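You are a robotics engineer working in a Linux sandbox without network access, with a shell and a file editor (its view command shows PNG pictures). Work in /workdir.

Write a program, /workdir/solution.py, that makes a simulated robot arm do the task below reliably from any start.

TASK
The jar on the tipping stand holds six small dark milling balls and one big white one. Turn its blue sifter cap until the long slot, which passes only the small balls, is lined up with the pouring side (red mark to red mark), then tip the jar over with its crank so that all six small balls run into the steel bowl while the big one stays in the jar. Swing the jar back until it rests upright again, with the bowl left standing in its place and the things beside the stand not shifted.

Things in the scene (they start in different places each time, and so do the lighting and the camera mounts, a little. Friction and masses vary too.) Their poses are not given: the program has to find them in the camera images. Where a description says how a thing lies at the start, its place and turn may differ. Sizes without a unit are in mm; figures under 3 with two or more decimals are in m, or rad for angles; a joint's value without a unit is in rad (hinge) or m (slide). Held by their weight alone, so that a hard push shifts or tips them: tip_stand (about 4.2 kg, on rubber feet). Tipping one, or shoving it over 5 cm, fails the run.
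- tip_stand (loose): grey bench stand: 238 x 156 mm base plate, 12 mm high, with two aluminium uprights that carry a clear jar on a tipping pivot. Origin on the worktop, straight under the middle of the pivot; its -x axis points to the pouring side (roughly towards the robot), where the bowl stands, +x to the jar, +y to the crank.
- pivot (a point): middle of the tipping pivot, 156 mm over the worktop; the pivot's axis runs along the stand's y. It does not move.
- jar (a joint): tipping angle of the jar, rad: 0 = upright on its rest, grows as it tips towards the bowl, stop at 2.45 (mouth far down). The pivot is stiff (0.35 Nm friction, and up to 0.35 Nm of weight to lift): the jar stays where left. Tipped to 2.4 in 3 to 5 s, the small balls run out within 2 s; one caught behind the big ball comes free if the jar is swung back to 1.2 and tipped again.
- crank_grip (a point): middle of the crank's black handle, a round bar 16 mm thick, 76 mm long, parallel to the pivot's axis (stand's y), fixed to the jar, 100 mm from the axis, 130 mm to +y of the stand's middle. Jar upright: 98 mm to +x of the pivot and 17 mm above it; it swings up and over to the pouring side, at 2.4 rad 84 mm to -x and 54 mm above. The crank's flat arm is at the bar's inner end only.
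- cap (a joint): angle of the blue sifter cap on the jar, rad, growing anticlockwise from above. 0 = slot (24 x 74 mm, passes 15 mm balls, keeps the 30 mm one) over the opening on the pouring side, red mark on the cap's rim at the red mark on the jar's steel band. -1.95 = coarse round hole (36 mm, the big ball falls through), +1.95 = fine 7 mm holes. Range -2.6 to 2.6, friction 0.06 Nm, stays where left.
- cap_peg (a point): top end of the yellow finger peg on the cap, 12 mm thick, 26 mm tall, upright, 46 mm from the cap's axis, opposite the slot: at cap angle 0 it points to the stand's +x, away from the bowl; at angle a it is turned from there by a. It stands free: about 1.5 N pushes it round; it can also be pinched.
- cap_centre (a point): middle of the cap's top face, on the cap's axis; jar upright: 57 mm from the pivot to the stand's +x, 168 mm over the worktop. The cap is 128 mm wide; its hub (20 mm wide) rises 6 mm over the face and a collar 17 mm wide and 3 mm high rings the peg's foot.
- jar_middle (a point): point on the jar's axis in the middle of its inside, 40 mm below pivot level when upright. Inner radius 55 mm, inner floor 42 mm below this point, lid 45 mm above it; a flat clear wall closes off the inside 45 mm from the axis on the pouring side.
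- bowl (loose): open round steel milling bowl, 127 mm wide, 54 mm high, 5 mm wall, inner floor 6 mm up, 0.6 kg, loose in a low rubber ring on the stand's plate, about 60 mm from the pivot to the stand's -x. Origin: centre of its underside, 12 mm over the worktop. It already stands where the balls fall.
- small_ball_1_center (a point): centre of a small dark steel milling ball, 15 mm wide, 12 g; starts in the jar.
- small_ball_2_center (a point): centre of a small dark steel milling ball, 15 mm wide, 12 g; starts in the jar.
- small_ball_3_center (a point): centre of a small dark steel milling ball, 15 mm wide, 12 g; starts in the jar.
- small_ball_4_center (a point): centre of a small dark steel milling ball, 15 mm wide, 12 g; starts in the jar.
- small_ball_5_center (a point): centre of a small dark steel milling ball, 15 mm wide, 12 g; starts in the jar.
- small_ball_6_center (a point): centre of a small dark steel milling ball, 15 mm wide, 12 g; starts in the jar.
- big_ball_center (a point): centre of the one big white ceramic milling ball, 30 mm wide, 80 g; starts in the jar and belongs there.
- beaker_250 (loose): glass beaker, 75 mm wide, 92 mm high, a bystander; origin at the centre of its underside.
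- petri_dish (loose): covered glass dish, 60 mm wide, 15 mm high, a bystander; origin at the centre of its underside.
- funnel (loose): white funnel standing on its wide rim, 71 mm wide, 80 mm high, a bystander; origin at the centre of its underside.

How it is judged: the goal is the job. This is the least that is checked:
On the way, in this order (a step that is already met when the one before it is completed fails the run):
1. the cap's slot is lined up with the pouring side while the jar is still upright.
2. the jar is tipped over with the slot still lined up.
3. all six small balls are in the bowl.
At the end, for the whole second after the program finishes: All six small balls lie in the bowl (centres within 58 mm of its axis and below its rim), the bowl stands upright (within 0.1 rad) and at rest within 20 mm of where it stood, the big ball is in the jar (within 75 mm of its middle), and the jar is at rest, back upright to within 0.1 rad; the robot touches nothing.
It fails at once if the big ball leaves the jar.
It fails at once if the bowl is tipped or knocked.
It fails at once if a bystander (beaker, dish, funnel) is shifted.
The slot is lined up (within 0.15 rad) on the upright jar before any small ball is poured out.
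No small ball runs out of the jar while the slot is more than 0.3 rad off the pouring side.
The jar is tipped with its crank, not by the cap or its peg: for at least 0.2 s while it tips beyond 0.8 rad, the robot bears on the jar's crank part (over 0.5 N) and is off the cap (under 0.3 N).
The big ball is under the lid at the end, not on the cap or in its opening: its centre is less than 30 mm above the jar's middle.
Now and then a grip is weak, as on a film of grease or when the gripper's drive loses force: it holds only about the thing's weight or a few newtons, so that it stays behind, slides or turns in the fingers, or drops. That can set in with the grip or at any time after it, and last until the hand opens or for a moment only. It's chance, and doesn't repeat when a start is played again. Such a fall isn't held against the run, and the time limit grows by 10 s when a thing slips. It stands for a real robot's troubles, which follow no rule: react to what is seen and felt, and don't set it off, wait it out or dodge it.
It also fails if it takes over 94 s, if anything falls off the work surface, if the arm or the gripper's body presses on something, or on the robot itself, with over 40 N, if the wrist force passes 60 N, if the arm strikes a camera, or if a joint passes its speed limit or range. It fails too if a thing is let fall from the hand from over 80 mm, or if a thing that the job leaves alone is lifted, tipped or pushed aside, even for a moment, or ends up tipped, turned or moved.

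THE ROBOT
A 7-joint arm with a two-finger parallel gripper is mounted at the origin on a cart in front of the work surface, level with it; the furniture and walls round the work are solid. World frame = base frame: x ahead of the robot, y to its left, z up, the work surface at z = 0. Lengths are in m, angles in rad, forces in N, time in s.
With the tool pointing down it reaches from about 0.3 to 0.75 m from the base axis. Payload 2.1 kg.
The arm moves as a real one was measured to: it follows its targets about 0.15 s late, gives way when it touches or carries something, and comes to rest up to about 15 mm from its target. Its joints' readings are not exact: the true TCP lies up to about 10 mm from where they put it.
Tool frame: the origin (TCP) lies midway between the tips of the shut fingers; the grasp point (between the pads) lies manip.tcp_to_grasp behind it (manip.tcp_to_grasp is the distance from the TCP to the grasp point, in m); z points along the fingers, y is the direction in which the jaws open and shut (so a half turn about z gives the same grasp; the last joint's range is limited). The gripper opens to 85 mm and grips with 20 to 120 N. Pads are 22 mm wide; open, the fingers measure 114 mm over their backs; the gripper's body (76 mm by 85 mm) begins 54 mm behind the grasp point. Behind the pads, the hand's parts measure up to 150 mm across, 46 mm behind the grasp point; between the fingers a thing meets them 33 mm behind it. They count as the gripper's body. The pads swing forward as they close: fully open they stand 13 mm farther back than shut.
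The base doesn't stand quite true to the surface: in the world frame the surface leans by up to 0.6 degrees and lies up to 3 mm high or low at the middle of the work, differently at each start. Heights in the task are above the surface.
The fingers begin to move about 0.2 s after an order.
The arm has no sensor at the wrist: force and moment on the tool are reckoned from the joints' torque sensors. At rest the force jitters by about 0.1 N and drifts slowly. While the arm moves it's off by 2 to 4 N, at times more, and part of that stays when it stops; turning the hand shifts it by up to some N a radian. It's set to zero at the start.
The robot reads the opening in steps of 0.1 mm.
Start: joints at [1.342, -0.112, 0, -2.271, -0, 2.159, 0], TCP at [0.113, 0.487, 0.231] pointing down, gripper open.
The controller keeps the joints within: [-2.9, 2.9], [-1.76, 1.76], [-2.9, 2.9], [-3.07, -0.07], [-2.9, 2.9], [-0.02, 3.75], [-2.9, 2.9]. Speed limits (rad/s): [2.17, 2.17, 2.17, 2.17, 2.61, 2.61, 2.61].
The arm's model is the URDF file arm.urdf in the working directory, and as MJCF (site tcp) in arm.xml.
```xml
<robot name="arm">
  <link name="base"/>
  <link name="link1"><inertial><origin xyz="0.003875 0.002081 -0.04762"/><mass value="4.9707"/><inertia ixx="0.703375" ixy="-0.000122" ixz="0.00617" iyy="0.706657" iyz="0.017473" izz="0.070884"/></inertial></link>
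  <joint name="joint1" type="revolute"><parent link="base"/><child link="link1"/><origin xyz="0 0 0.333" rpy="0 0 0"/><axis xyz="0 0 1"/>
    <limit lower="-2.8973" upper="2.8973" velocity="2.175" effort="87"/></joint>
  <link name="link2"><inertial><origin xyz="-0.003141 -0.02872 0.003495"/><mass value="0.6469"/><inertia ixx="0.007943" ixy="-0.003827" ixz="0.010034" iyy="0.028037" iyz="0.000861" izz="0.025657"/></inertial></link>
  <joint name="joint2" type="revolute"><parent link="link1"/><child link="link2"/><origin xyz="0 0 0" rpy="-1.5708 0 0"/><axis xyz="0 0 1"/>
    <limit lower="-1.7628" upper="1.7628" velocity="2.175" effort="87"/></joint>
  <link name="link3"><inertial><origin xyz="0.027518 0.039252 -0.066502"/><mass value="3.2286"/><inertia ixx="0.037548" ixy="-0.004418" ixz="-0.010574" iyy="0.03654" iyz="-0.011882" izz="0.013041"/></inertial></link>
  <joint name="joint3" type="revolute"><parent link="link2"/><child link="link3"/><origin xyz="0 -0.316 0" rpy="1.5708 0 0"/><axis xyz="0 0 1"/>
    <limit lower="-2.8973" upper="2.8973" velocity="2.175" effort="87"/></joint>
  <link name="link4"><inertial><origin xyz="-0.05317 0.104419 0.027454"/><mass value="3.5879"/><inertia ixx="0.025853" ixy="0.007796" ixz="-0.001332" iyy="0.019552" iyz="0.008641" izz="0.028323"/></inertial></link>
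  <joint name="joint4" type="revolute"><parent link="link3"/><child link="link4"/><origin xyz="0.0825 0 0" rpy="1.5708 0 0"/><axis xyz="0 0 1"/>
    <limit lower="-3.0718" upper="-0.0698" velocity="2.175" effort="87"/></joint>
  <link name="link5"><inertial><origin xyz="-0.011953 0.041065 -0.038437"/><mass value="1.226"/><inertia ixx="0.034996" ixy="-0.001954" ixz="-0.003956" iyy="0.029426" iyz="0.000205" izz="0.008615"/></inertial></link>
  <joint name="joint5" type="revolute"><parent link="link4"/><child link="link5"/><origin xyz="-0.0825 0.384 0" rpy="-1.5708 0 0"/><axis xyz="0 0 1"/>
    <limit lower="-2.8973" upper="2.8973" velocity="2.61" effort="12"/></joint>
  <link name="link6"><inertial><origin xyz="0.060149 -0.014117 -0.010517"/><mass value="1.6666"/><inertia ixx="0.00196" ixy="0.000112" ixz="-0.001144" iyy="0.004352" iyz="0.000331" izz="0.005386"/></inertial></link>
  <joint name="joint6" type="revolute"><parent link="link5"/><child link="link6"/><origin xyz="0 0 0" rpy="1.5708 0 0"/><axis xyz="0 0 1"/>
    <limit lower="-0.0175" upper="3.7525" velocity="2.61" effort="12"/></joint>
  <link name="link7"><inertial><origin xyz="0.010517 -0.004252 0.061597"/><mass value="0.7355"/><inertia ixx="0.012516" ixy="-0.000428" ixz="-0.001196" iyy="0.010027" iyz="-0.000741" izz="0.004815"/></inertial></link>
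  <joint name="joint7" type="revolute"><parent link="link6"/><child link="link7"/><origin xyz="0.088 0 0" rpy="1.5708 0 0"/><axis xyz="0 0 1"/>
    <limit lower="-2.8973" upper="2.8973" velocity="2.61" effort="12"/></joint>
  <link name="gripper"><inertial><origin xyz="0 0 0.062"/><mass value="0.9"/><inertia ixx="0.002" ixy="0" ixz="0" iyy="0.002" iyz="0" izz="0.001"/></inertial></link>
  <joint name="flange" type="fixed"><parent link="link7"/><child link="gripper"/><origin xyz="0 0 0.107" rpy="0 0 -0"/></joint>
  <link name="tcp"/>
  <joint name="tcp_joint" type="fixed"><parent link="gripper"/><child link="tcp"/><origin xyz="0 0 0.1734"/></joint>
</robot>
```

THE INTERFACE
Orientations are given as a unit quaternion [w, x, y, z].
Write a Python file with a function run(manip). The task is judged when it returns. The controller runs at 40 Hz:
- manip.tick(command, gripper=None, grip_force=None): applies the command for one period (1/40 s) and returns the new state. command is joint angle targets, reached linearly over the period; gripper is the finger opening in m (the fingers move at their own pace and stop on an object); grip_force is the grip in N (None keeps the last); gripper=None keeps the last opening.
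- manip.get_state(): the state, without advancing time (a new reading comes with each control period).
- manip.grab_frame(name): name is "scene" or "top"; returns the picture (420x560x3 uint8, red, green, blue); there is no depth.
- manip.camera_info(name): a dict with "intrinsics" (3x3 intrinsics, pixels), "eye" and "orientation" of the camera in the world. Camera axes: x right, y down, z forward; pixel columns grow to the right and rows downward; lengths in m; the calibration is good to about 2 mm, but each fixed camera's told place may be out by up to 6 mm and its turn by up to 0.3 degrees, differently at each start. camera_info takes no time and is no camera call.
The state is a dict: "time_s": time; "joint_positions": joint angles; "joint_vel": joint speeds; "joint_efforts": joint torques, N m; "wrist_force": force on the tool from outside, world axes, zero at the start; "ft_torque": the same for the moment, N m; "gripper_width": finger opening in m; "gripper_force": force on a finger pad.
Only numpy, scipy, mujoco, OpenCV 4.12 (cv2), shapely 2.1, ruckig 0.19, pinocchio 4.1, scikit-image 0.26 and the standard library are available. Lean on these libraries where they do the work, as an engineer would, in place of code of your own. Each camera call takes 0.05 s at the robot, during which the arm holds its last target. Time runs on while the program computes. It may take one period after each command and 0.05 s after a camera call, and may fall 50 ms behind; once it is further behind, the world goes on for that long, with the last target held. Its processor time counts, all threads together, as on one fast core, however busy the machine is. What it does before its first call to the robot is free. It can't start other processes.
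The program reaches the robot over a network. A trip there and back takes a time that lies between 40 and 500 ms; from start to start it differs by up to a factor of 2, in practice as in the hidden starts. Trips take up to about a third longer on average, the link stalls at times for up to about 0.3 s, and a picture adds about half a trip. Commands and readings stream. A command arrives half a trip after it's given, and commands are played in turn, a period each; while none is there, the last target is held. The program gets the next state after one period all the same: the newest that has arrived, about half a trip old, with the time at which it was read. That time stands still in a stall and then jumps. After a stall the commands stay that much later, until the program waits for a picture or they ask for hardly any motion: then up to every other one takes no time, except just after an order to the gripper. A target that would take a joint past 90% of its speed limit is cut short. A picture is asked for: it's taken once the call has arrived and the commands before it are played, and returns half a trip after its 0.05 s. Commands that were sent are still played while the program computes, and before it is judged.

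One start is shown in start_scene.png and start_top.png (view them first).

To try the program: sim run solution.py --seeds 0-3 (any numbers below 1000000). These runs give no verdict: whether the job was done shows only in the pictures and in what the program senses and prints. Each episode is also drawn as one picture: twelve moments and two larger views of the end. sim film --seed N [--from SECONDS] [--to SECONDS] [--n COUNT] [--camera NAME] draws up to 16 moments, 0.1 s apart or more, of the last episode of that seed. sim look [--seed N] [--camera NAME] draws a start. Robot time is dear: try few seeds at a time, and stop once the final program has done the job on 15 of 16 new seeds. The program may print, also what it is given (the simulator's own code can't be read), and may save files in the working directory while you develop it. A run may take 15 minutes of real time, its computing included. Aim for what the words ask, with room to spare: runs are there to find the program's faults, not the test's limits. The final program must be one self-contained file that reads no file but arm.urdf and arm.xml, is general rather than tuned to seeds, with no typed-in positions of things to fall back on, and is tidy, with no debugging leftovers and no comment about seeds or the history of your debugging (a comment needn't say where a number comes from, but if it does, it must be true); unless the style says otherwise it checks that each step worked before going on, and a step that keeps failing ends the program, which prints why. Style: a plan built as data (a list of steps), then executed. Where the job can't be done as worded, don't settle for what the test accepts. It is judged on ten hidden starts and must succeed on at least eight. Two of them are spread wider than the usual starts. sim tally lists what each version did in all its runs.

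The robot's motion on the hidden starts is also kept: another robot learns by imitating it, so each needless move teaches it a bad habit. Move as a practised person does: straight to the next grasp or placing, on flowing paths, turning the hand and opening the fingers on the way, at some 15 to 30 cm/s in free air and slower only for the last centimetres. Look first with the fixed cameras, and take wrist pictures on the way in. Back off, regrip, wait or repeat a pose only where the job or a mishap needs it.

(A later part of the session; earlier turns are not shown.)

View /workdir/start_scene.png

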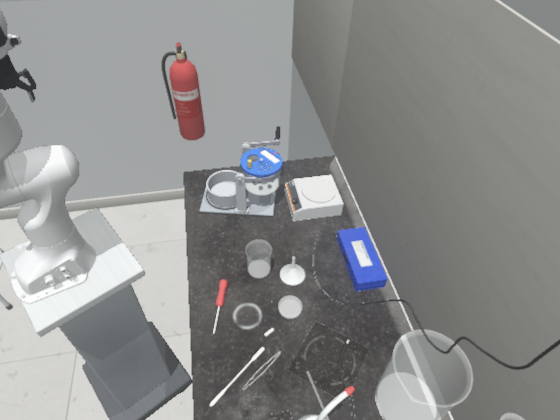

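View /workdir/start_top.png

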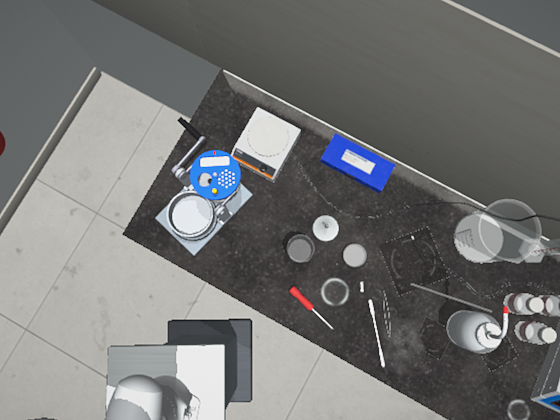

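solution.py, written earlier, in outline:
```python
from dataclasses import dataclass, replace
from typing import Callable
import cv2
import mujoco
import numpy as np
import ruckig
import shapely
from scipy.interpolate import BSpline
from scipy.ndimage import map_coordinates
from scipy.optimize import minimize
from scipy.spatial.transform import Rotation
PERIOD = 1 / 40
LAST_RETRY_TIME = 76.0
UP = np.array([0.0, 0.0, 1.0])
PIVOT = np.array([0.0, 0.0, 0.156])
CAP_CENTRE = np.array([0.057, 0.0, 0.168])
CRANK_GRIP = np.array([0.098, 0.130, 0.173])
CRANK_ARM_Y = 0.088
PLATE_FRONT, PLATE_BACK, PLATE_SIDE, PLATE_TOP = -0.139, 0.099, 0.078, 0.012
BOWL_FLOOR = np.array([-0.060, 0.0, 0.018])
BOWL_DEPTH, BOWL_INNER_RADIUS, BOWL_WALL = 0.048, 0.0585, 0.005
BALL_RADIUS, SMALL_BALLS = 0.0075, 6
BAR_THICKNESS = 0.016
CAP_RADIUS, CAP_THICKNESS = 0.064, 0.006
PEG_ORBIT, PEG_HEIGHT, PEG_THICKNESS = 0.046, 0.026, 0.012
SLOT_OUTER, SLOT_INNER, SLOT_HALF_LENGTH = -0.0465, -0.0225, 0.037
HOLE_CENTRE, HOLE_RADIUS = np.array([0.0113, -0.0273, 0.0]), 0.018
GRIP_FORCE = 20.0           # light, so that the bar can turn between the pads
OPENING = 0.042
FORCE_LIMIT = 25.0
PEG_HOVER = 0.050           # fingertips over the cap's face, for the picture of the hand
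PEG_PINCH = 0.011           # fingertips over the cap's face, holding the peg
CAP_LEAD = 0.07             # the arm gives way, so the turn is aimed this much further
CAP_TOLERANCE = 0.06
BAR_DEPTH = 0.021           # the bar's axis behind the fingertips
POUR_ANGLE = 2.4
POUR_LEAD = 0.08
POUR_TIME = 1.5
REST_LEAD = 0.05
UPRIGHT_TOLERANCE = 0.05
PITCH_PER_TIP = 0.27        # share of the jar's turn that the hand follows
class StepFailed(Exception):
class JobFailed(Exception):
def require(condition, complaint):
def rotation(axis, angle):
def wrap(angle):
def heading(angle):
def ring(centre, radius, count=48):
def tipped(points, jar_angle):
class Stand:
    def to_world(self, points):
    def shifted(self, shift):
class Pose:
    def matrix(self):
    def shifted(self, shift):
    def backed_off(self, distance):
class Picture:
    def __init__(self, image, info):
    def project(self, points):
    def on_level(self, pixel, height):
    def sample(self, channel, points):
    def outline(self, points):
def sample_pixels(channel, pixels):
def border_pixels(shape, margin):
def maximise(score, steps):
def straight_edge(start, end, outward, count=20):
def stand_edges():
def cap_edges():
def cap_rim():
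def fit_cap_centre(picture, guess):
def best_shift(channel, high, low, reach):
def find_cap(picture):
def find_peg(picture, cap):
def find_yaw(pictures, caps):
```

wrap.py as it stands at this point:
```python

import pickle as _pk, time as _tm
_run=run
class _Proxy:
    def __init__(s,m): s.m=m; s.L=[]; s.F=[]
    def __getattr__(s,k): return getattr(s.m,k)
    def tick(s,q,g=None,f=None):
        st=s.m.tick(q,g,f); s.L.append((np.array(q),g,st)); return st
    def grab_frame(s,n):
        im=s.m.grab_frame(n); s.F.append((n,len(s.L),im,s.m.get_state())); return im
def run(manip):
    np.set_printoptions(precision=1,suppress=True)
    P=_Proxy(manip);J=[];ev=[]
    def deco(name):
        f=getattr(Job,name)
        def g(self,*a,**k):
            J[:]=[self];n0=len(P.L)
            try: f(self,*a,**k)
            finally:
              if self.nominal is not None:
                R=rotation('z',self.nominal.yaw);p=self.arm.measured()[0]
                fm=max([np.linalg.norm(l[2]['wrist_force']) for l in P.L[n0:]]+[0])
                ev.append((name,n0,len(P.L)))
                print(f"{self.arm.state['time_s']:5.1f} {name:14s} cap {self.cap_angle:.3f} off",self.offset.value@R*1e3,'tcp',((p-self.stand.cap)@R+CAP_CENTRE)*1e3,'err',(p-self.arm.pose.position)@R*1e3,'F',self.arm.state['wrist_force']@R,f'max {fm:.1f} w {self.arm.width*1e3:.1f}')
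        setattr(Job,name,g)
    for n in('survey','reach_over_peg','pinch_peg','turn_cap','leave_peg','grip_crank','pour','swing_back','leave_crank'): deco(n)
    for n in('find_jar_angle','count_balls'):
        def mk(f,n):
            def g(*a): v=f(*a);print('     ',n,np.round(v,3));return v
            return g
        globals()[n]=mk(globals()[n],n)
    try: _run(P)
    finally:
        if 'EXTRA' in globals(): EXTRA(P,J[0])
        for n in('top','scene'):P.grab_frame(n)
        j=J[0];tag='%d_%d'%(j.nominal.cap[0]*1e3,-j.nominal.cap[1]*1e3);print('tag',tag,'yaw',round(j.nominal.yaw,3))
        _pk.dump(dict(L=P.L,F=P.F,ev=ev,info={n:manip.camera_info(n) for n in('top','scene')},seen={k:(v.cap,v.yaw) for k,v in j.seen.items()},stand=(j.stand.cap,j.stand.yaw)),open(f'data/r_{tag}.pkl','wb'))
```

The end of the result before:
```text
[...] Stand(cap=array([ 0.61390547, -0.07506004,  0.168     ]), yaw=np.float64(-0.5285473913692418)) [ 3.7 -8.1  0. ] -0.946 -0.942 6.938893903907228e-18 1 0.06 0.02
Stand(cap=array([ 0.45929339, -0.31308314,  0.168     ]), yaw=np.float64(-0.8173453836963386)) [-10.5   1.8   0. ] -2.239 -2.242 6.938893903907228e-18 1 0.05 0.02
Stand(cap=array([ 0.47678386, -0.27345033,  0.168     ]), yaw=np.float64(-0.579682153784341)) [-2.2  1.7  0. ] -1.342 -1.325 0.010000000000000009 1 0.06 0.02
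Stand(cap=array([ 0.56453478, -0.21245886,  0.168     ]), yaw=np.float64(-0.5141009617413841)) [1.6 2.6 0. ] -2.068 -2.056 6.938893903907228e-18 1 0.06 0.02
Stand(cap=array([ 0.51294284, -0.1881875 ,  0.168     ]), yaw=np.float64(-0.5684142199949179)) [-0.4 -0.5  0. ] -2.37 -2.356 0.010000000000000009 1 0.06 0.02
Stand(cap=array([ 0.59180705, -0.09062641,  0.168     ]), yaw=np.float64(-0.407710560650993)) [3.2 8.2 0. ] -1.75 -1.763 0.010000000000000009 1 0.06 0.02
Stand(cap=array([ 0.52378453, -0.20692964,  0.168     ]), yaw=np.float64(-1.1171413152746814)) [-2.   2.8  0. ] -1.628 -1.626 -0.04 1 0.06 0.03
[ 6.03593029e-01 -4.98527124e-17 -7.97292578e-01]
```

```bash
cd /workdir; cat solution.py wrap.py > dev.py; sim run dev.py --seeds 0-2
```

```text
seed 0: ran (27.12 s, 0.07 s of it while the program computed)
  peaks (forces smoothed over 0.04 s; joint_speed as a share of its limit): {'wrist_N': 13.61, 'joint_speed': 0.51}
  printed:
      0.8 survey         cap -1.422 off [0. 0. 0.] tcp [-625.5  406.4  230.9] err [ 0.  0. -0.] F [ 0.  -0.2 -0.1] max 0.0 w 85.3
      5.1 reach_over_peg cap -1.422 off [-0.6 -2.5 -0.8] tcp [ 60.1 -45.5 217.6] err [-4.3 -2.5 -1.2] F [ 4.2 -4.7 -1.3] max 7.4 w 42.0
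      6.9 pinch_peg      cap -1.422 off [-1.9 -9.3  3.2] tcp [ 66.6 -47.5 176.4] err [ -2.8 -11.3   0.1] F [  3.9 -10.4   1.5] max 14.0 w 11.0
      9.3 turn_cap       cap 0.138 off [-1.9 -9.3  3.2] tcp [104.8   5.9 176.8] err [-0.3 -0.   0.6] F [ 0.1 -3.   1.3] max 11.8 w 11.0
     10.7 turn_cap       cap -0.017 off [-1.9 -9.3  3.2] tcp [105.5  -2.5 176.8] err [0.5 1.6 0.5] F [0.4 3.  2.4] max 5.4 w 11.0
     13.5 grip_crank     cap -0.017 off [-1.9 -9.3  3.2] tcp [100.5 132.2 150.6] err [-1.8 -0.3 -2.7] F [-1.2 -0.3 -2.1] max 5.1 w 15.3
          find_jar_angle 2.43
     18.8 pour           cap -0.017 off [-1.9 -9.3  3.2] tcp [-70.2 135.  189.8] err [1.7 2.7 4.9] F [ 2.9  3.5 -0.4] max 12.3 w 15.3
          find_jar_angle 0.02
     22.5 swing_back     cap -0.017 off [-1.9 -9.3  3.2] tcp [100.5 131.1 146.4] err [-0.8 -1.2  0.8] F [-0.6  1.5  0.8] max 14.7 w 15.3
          count_balls 6
          find_jar_angle 0.02
     24.8 leave_crank    cap -0.017 off [-1.9 -9.3  3.2] tcp [105.7 130.9 203.9] err [ 3.6 -1.3 -1.8] F [-1.7  1.5 -1. ] max 4.4 w 42.0
    done: six small balls in the bowl, jar upright
    tag 576_158 yaw -0.411
seed 1: ran (25.98 s, 0.07 s of it while the program computed)
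  peaks (forces smoothed over 0.04 s; joint_speed as a share of its limit): {'wrist_N': 11.86, 'joint_speed': 0.48}
  printed:
      0.7 survey         cap -0.946 off [0. 0. 0.] tcp [-658.4  232.3  230.9] err [0. 0. 0.] F [-0.1 -0.   0. ] max 0.0 w 85.3
      4.9 reach_over_peg cap -0.946 off [ 7.  -2.6 -0.6] tcp [ 73.5 -38.3 217.5] err [-3.4 -3.6 -1.1] F [-3.7 -0.9  1.2] max 5.5 w 42.0
      6.7 pinch_peg      cap -0.946 off [ 7.  -6.3  1.5] tcp [ 85.  -38.3 178. ] err [-2.3 -8.4 -0. ] F [-1.6 -3.2  0.8] max 8.4 w 10.8
      8.6 turn_cap       cap 0.067 off [ 7.  -6.3  1.5] tcp [105.2   2.1 177.9] err [ 0.8 -1.6 -0.1] F [ 0.1 -2.1  0.6] max 6.7 w 10.8
      9.9 turn_cap       cap -0.020 off [ 7.  -6.3  1.5] tcp [105.4  -2.7 177.8] err [ 0.4  1.8 -0.3] F [-3.1  1.8  4.1] max 3.9 w 10.8
     12.7 grip_crank     cap -0.020 off [ 7.  -6.3  1.5] tcp [102.4 130.7 152.4] err [ 1.  -2.9 -0.7] F [ 0.1 -0.2 -0.5] max 8.4 w 15.2
          find_jar_angle 2.35
     17.9 pour           cap -0.020 off [ 7.  -6.3  1.5] tcp [-69.4 136.1 193.4] err [0.9 5.3 6.6] F [-2.9  4.4  6.2] max 14.5 w 15.2
          find_jar_angle 0.03
     21.5 swing_back     cap -0.020 off [ 7.  -6.3  1.5] tcp [102.2 127.9 148.5] err [-0.6 -2.9  1. ] F [-0.2  0.2  1.6] max 12.0 w 15.2
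          count_balls 6
          find_jar_angle 0.03
     23.7 leave_crank    cap -0.020 off [ 7.  -6.3  1.5] tcp [107.1 130.7 205.9] err [ 3.4 -0.1 -1.6] F [-0.1  1.1 -1.2] max 3.1 w 42.0
    done: six small balls in the bowl, jar upright
    tag 613_75 yaw -0.529
seed 2: ran (26.63 s, 0.06 s of it while the program computed)
  peaks (forces smoothed over 0.04 s; joint_speed as a share of its limit): {'wrist_N': 12.83, 'joint_speed': 0.54}
  printed:
      0.6 survey         cap -2.239 off [0. 0. 0.] tcp [-762.8  294.5  230.9] err [ 0. -0. -0.] F [ 0.1  0.1 -0.1] max 0.0 w 85.3
      5.0 reach_over_peg cap -2.239 off [ 3.4 -4.8 -1.4] tcp [ 20.6 -33.9 217.5] err [-4.5 -2.6 -1.9] F [-1.  -1.  -0.3] max 4.8 w 42.0
      6.7 pinch_peg      cap -2.239 off [ 3.4 -6.4 -0.2] tcp [ 27.6 -36.7 179. ] err [-5.4 -4.8 -0.7] F [-3.1 -3.5  1.8] max 17.3 w 10.9
      9.6 turn_cap       cap 0.151 off [ 3.4 -6.4 -0.2] tcp [103.8   1.8 179.5] err [-0.1 -1.2 -0.2] F [ 1.6 -4.7  0.4] max 7.3 w 10.9
     10.9 turn_cap       cap -0.026 off [ 3.4 -6.4 -0.2] tcp [103.9  -7.1 179.3] err [ 0.8  1.4 -0.5] F [-0.5  0.6  3. ] max 5.0 w 10.9
     13.7 grip_crank     cap -0.026 off [ 3.4 -6.4 -0.2] tcp [ 99.5 132.3 151.2] err [-3.  -0.3 -2.6] F [ 0.7 -0.9 -2.1] max 5.2 w 15.3
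          find_jar_angle 2.4
     18.9 pour           cap -0.026 off [ 3.4 -6.4 -0.2] tcp [-70.9 135.4 191.5] err [2.  3.  5.9] F [1.7 1.7 4.2] max 14.1 w 15.2
          find_jar_angle 0.04
     22.4 swing_back     cap -0.026 off [ 3.4 -6.4 -0.2] tcp [ 99.5 131.2 147.1] err [-0.8 -1.2  0.8] F [0.6 0.  1.7] max 13.2 w 15.2
          count_balls 6
          find_jar_angle 0.04
     24.5 leave_crank    cap -0.026 off [ 3.4 -6.4 -0.2] tcp [104.7 131.7 204.5] err [ 3.6 -0.6 -1.8] F [ 1.8 -1.3 -0.9] max 2.9 w 42.0
    done: six small balls in the bowl, jar upright
    tag 459_313 yaw -0.817
seed 0 drawn, picture: /workdir/pics/film_14_0.png
seed 1 drawn, picture: /workdir/pics/film_14_1.png
seed 2 drawn, picture: /workdir/pics/film_14_2.png
3 run
```

```bash
cd /workdir; cat > sheet.py <<'E'
import sys,pickle
from solution import *
rows=[]
for tag in sys.argv[1:]:
    d=pickle.load(open(f'data/r_{tag}.pkl','rb'));r=[]
    for n,i,im,st in d['F'][2:]:
        p=Picture(im,d['info'][n]);S=Stand(*d['seen'][n]);x,y=p.project(S.to_world(np.array([0,0.02,.13]))).astype(int)
        c=cv2.resize(im[y-56:y+56,x-56:x+56],(280,280),interpolation=cv2.INTER_CUBIC)
        cv2.putText(c,'%.1f'%st['time_s'],(3,15),0,.5,(255,255,0));r.append(c)
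    rows.append(r[-7:])
n=max(map(len,rows))
cv2.imwrite('pics/s.png',np.vstack([np.hstack(r+[r[0]*0]*(n-len(r))) for r in rows])[...,::-1])
E
python3 sheet.py 576_158 613_75 459_313
cat > tr.py <<'E'
import sys,pickle
from solution import *
np.set_printoptions(precision=1,suppress=True)
d=pickle.load(open(f'data/r_{sys.argv[1]}.pkl','rb'));S=Stand(*d['stand']);R=rotation('z',S.yaw)
class M:
    def get_state(s):return d['L'][0][2]
A=Arm(M())
for n,a,b in d['ev']:
    if n in sys.argv[2:]:
        print(n)
        for q,g,s in d['L'][a:b:5]:
            p,X=A.forward(s['joint_positions']);c=A.forward(q)[0]
            f=lambda p:((p-S.cap)@R+CAP_CENTRE)*1e3
            print('%.2f'%s['time_s'],f(c),f(p),s['wrist_force']@R,'%.1f %.1f'%(s['gripper_width']*1e3,s['gripper_force']))
E
python3 tr.py 576_158 pinch_peg pour swing_back; python3 tr.py 459_313 pinch_peg
```

View /workdir/pics/s.png

View /workdir/pics/film_14_2.png

```text
pinch_peg
5.14 [ 65.7 -36.2 214.8] [ 61.4 -38.7 213.5] [ 4.4 -4.6 -1.4] 42.0 0.0
5.28 [ 65.9 -36.2 214. ] [ 61.4 -38.8 213.5] [ 4.3 -4.9 -1. ] 42.0 0.0
5.40 [ 66.8 -36.2 209.9] [ 61.4 -38.9 213.5] [ 4.3 -4.6 -1.4] 42.0 0.0
5.53 [ 68.1 -36.2 201.6] [ 61.4 -38.9 213.5] [ 4.6 -4.9 -1.2] 42.0 0.0
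5.65 [ 69.  -36.2 191.6] [ 61.4 -38.8 213.5] [ 4.2 -4.7 -1.3] 42.0 0.0
5.78 [ 69.3 -36.2 182.7] [ 61.2 -38.7 212.7] [ 4.4 -4.4 -0.4] 42.0 0.0
5.90 [ 69.4 -36.2 177.6] [ 61.  -38.8 207.5] [ 5.3 -4.9  0.7] 42.0 0.0
6.03 [ 69.4 -36.2 176.3] [ 62.3 -38.7 197.1] [ 4.1 -3.  -0.2] 42.0 0.0
6.15 [ 69.4 -36.2 176.2] [ 63.4 -38.7 185.4] [ 5.7 -2.9 -0.4] 42.0 0.0
6.28 [ 69.4 -36.2 176.2] [ 64.2 -38.6 177.7] [ 5.7 -3.5 -1.4] 42.0 0.0
6.40 [ 69.4 -36.2 176.2] [ 64.7 -38.6 175.8] [ 5.5 -3.3 -0.3] 42.0 0.0
6.53 [ 69.4 -36.2 176.2] [ 65.1 -38.5 175.9] [ 5.4 -3.4 -0.1] 42.0 0.0
6.65 [ 69.4 -36.2 176.2] [ 65.2 -38.5 175.9] [  6.1 -11.    2.2] 30.0 5.3
6.78 [ 69.4 -36.2 176.2] [ 66.6 -47.3 176.3] [  4.6 -12.6   2. ] 11.3 9.8
6.89 [ 69.4 -36.2 176.2] [ 66.6 -47.5 176.4] [  3.9 -10.4   1.5] 11.0 21.7
pour
13.57 [102.3 132.5 153.3] [100.5 132.2 150.6] [-1.4 -0.6 -1.9] 15.3 20.5
13.69 [102.3 132.5 153.7] [100.5 132.2 150.6] [-0.8 -0.5 -1.9] 15.3 20.3
13.81 [102.  132.5 155.9] [100.5 132.2 150.6] [-0.9 -0.7 -2.1] 15.3 20.3
13.94 [101.2 132.5 160.5] [100.5 132.2 150.6] [-0.9 -0.6 -2. ] 15.3 20.3
14.06 [ 99.5 132.5 167.2] [100.5 132.2 150.6] [-0.9 -0.6 -2. ] 15.3 20.3
14.19 [ 96.5 132.4 175.6] [100.5 132.3 150.6] [-0.6 -1.  -2. ] 15.3 20.3
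14.32 [ 92.4 132.4 184.1] [100.6 132.3 150.8] [-0.9 -1.6 -5.4] 15.3 20.1
14.44 [ 87.4 132.4 192.1] [100.7 132.5 151.9] [ 0.6 -2.9 -8.3] 15.3 19.9
14.56 [ 81.6 132.3 199.5] [100.1 132.5 156.9] [  0.5  -3.8 -10. ] 15.3 19.6
14.69 [ 75.1 132.3 206.4] [ 97.9 132.5 167.2] [ 2.1 -1.8 -9.8] 15.3 19.6
14.82 [ 67.9 132.3 212.7] [ 94.6 132.6 177.4] [ 3.8 -2.9 -8. ] 15.3 19.6
14.93 [ 60.3 132.3 218.5] [ 91.1 132.7 185.8] [ 5.3 -1.6 -8.3] 15.3 19.6
15.07 [ 52.2 132.3 223.4] [ 86.6 132.9 194.3] [ 5.8 -3.  -5.9] 15.3 19.6
15.19 [ 43.6 132.3 227.5] [ 81.7 133.  201.9] [ 7.5 -1.8 -4.2] 15.3 19.6
15.31 [ 34.7 132.3 230.7] [ 76.3 133.1 208.7] [ 9.2 -2.8 -5. ] 15.3 19.6
15.44 [ 25.5 132.3 233. ] [ 69.3 133.3 216. ] [ 8.3 -2.2 -4.1] 15.3 19.5
15.57 [ 16.1 132.3 234.2] [ 62.1 133.4 222.1] [10.6 -2.  -2.6] 15.3 19.5
15.69 [  6.7 132.3 234.5] [ 54.4 133.6 227.5] [11.   0.5 -0.8] 15.3 19.5
15.82 [ -2.7 132.3 233.9] [ 46.2 133.8 232. ] [ 9.3 -1.2  0.1] 15.3 19.5
15.94 [-11.9 132.3 232.2] [ 37.7 134.  235.8] [10.   1.   2.1] 15.3 19.5
16.07 [-20.9 132.3 229.6] [ 28.8 134.2 238.7] [ 9.7 -0.1  4.1] 15.3 19.5
16.19 [-29.6 132.3 226.1] [ 19.7 134.4 240.5] [10.8 -0.1  5.6] 15.3 19.7
16.32 [-37.9 132.3 221.7] [  9.9 134.6 240.7] [ 7.2 -0.6  8.4] 15.3 19.9
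16.44 [-45.7 132.3 216.4] [ -0.3 134.9 239.7] [8.1 1.  8.3] 15.3 20.2
16.57 [-52.9 132.3 210.4] [-10.7 135.1 237.3] [5.9 0.9 9.6] 15.3 20.5
16.69 [-59.4 132.3 203.7] [-21.5 135.3 233.5] [ 2.8 -0.8 10.1] 15.3 20.7
16.82 [-64.8 132.3 196.8] [-32.4 135.5 227.9] [ 2.3 -0.7  9.8] 15.3 21.0
16.94 [-68.5 132.3 191.1] [-43.1 135.6 220.6] [ 0.8 -0.9  8.4] 15.3 21.1
17.07 [-70.7 132.3 187.2] [-52.5 135.7 212. ] [-0.8  1.6  9.6] 15.3 21.3
17.19 [-71.7 132.3 185.3] [-60.4 135.5 203.2] [2.7 3.8 2.5] 15.3 21.0
17.32 [-71.9 132.3 184.9] [-65.8 135.2 196.8] [4.3 3.1 1.3] 15.3 20.8
17.44 [-71.9 132.3 184.9] [-68.6 135.2 192.7] [3.5 1.5 2.3] 15.3 20.9
17.57 [-71.9 132.3 184.9] [-69.7 135.  190.6] [ 3.1  2.1 -0.4] 15.3 20.9
17.69 [-71.9 132.3 184.9] [-70.1 135.  189.9] [ 3.   2.8 -0.4] 15.3 21.0
17.81 [-71.9 132.3 184.9] [-70.2 135.  189.8] [ 2.9  3.5 -0.4] 15.3 21.0
17.94 [-71.9 132.3 184.9] [-70.2 135.  189.8] [ 2.9  3.4 -0.4] 15.3 21.0
18.07 [-71.9 132.3 184.9] [-70.2 135.  189.8] [ 2.8  3.6 -0.3] 15.3 21.0
18.19 [-71.9 132.3 184.9] [-70.2 135.  189.8] [ 2.9  3.5 -0.3] 15.3 21.0
18.32 [-71.9 132.3 184.9] [-70.2 135.  189.8] [ 3.1  3.3 -0.4] 15.3 21.0
swing_back
18.84 [-71.9 132.3 184.9] [-70.2 135.  189.8] [ 2.9  3.4 -0.6] 15.3 21.0
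18.97 [-71.7 132.3 185.4] [-70.2 135.  189.8] [ 2.8  3.5 -0.4] 15.3 21.0
19.09 [-70.3 132.3 188. ] [-70.2 135.  189.8] [ 3.   3.3 -0.4] 15.3 21.0
19.22 [-67.2 132.3 193.1] [-70.2 135.  189.9] [ 3.   3.7 -0.4] 15.3 21.0
19.34 [-61.9 132.3 200.6] [-70.1 135.  189.9] [ 1.4  3.4 -1. ] 15.3 21.1
19.47 [-53.9 132.3 209.4] [-70.1 135.  190. ] [ 0.4  3.8 -2.8] 15.3 21.3
19.59 [-44.1 132.3 217.6] [-70.  135.1 189.9] [-4.   3.9 -3.3] 15.3 22.2
19.72 [-33.3 132.3 224.3] [-68.8 135.6 191.4] [-13.4  -1.3   2. ] 15.3 23.7
19.84 [-21.5 132.3 229.4] [-64.6 135.8 197.7] [-11.6   1.1  -1.6] 15.3 24.2
19.97 [ -9.2 132.3 232.8] [-54.4 135.5 209.1] [-7.1  3.2 -2.6] 15.3 24.3
20.08 [  3.5 132.3 234.4] [-44.3 135.1 219.1] [-3.7  6.5 -6.2] 15.3 23.8
20.22 [ 16.3 132.3 234.2] [-33.2 134.8 226.8] [-4.8  3.1 -3.6] 15.3 23.6
20.33 [ 29.  132.3 232.2] [-23.2 134.5 231.7] [-4.   2.8 -1.7] 15.3 23.3
20.47 [ 41.4 132.3 228.4] [-11.5 133.9 235. ] [-3.3  3.3 -1.3] 15.3 23.1
20.59 [ 53.1 132.3 222.9] [  1.2 133.5 236.2] [-4.7  4.2 -0.6] 15.3 23.1
20.72 [ 64.  132.3 215.8] [ 14.9 133.2 235.7] [-3.8  4.3  1.1] 15.3 23.3
20.84 [ 73.8 132.3 207.2] [ 28.3 132.8 233.1] [-3.3  1.6  1.3] 15.3 23.5
20.97 [ 82.4 132.3 197.2] [ 41.3 132.5 228.6] [-2.9  3.   2.3] 15.3 23.7
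21.09 [ 89.5 132.3 186.1] [ 53.5 132.2 222.3] [-1.6  2.4  2.2] 15.3 24.0
21.22 [ 95.1 132.3 174.2] [ 64.7 132.  214.4] [-1.1  3.4  4.3] 15.3 24.2
21.34 [ 98.6 132.3 162.8] [ 74.6 131.8 204.9] [-1.3  3.1  4. ] 15.3 24.5
21.47 [100.4 132.3 154. ] [ 83.1 131.6 194.2] [-1.6  2.3  1.7] 15.3 24.7
21.59 [101.  132.3 148.4] [ 90.2 131.5 182.4] [0.9 2.6 2.3] 15.3 25.0
21.72 [101.2 132.3 146. ] [ 95.4 131.4 170.3] [0.3 2.  3. ] 15.3 25.2
21.83 [101.3 132.3 145.7] [ 98.4 131.3 160.1] [0.  2.4 3.9] 15.3 25.3
21.97 [101.3 132.3 145.7] [100.1 131.2 151.4] [-1.9  2.1  1.8] 15.3 25.3
pinch_peg
5.01 [ 25.1 -29.7 218.2] [ 20.6 -32.3 216.4] [-1.  -0.9 -0.2] 42.0 0.0
5.13 [ 25.5 -29.9 217.5] [ 20.6 -32.4 216.4] [-1.  -1.  -0.3] 42.0 0.0
5.26 [ 27.3 -30.3 214. ] [ 20.6 -32.5 216.4] [-1.1 -1.1 -0.2] 42.0 0.0
5.38 [ 29.9 -31.1 206.4] [ 20.6 -32.5 216.4] [-1.3 -1.   0.1] 42.0 0.0
5.50 [ 31.9 -31.6 196.5] [ 20.7 -32.6 216.4] [-1.3 -1.3  0.2] 42.0 0.0
5.63 [ 32.8 -31.9 187.4] [ 20.8 -33.5 214.5] [-1.7 -1.4  1.3] 42.0 0.0
5.75 [ 32.9 -31.9 181.6] [ 22.7 -34.3 208.2] [-1.5 -2.3  1.4] 42.0 0.0
5.88 [ 33.  -31.9 179.8] [ 25.2 -34.9 197.4] [-1.6 -2.2  1.4] 42.0 0.0
6.01 [ 33.  -31.9 179.7] [ 26.9 -34.9 186.3] [-2.3 -0.7  0.5] 42.0 0.0
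6.12 [ 33.  -31.9 179.7] [ 27.7 -34.8 180.6] [-1.9 -1.1  0.3] 42.0 0.0
6.26 [ 33.  -31.9 179.7] [ 28.2 -34.7 179.4] [-0.7 -0.7  0.9] 42.0 0.0
6.38 [ 33.  -31.9 179.7] [ 28.5 -34.6 179.4] [-0.6 -1.   0.2] 42.0 0.0
6.50 [ 33.  -31.9 179.7] [ 28.5 -34.6 179.5] [-0.8 -1.3 -0.1] 25.0 0.0
6.63 [ 33.  -31.9 179.7] [ 27.5 -36.9 179. ] [-3.  -1.6  1.4] 10.9 20.8
```

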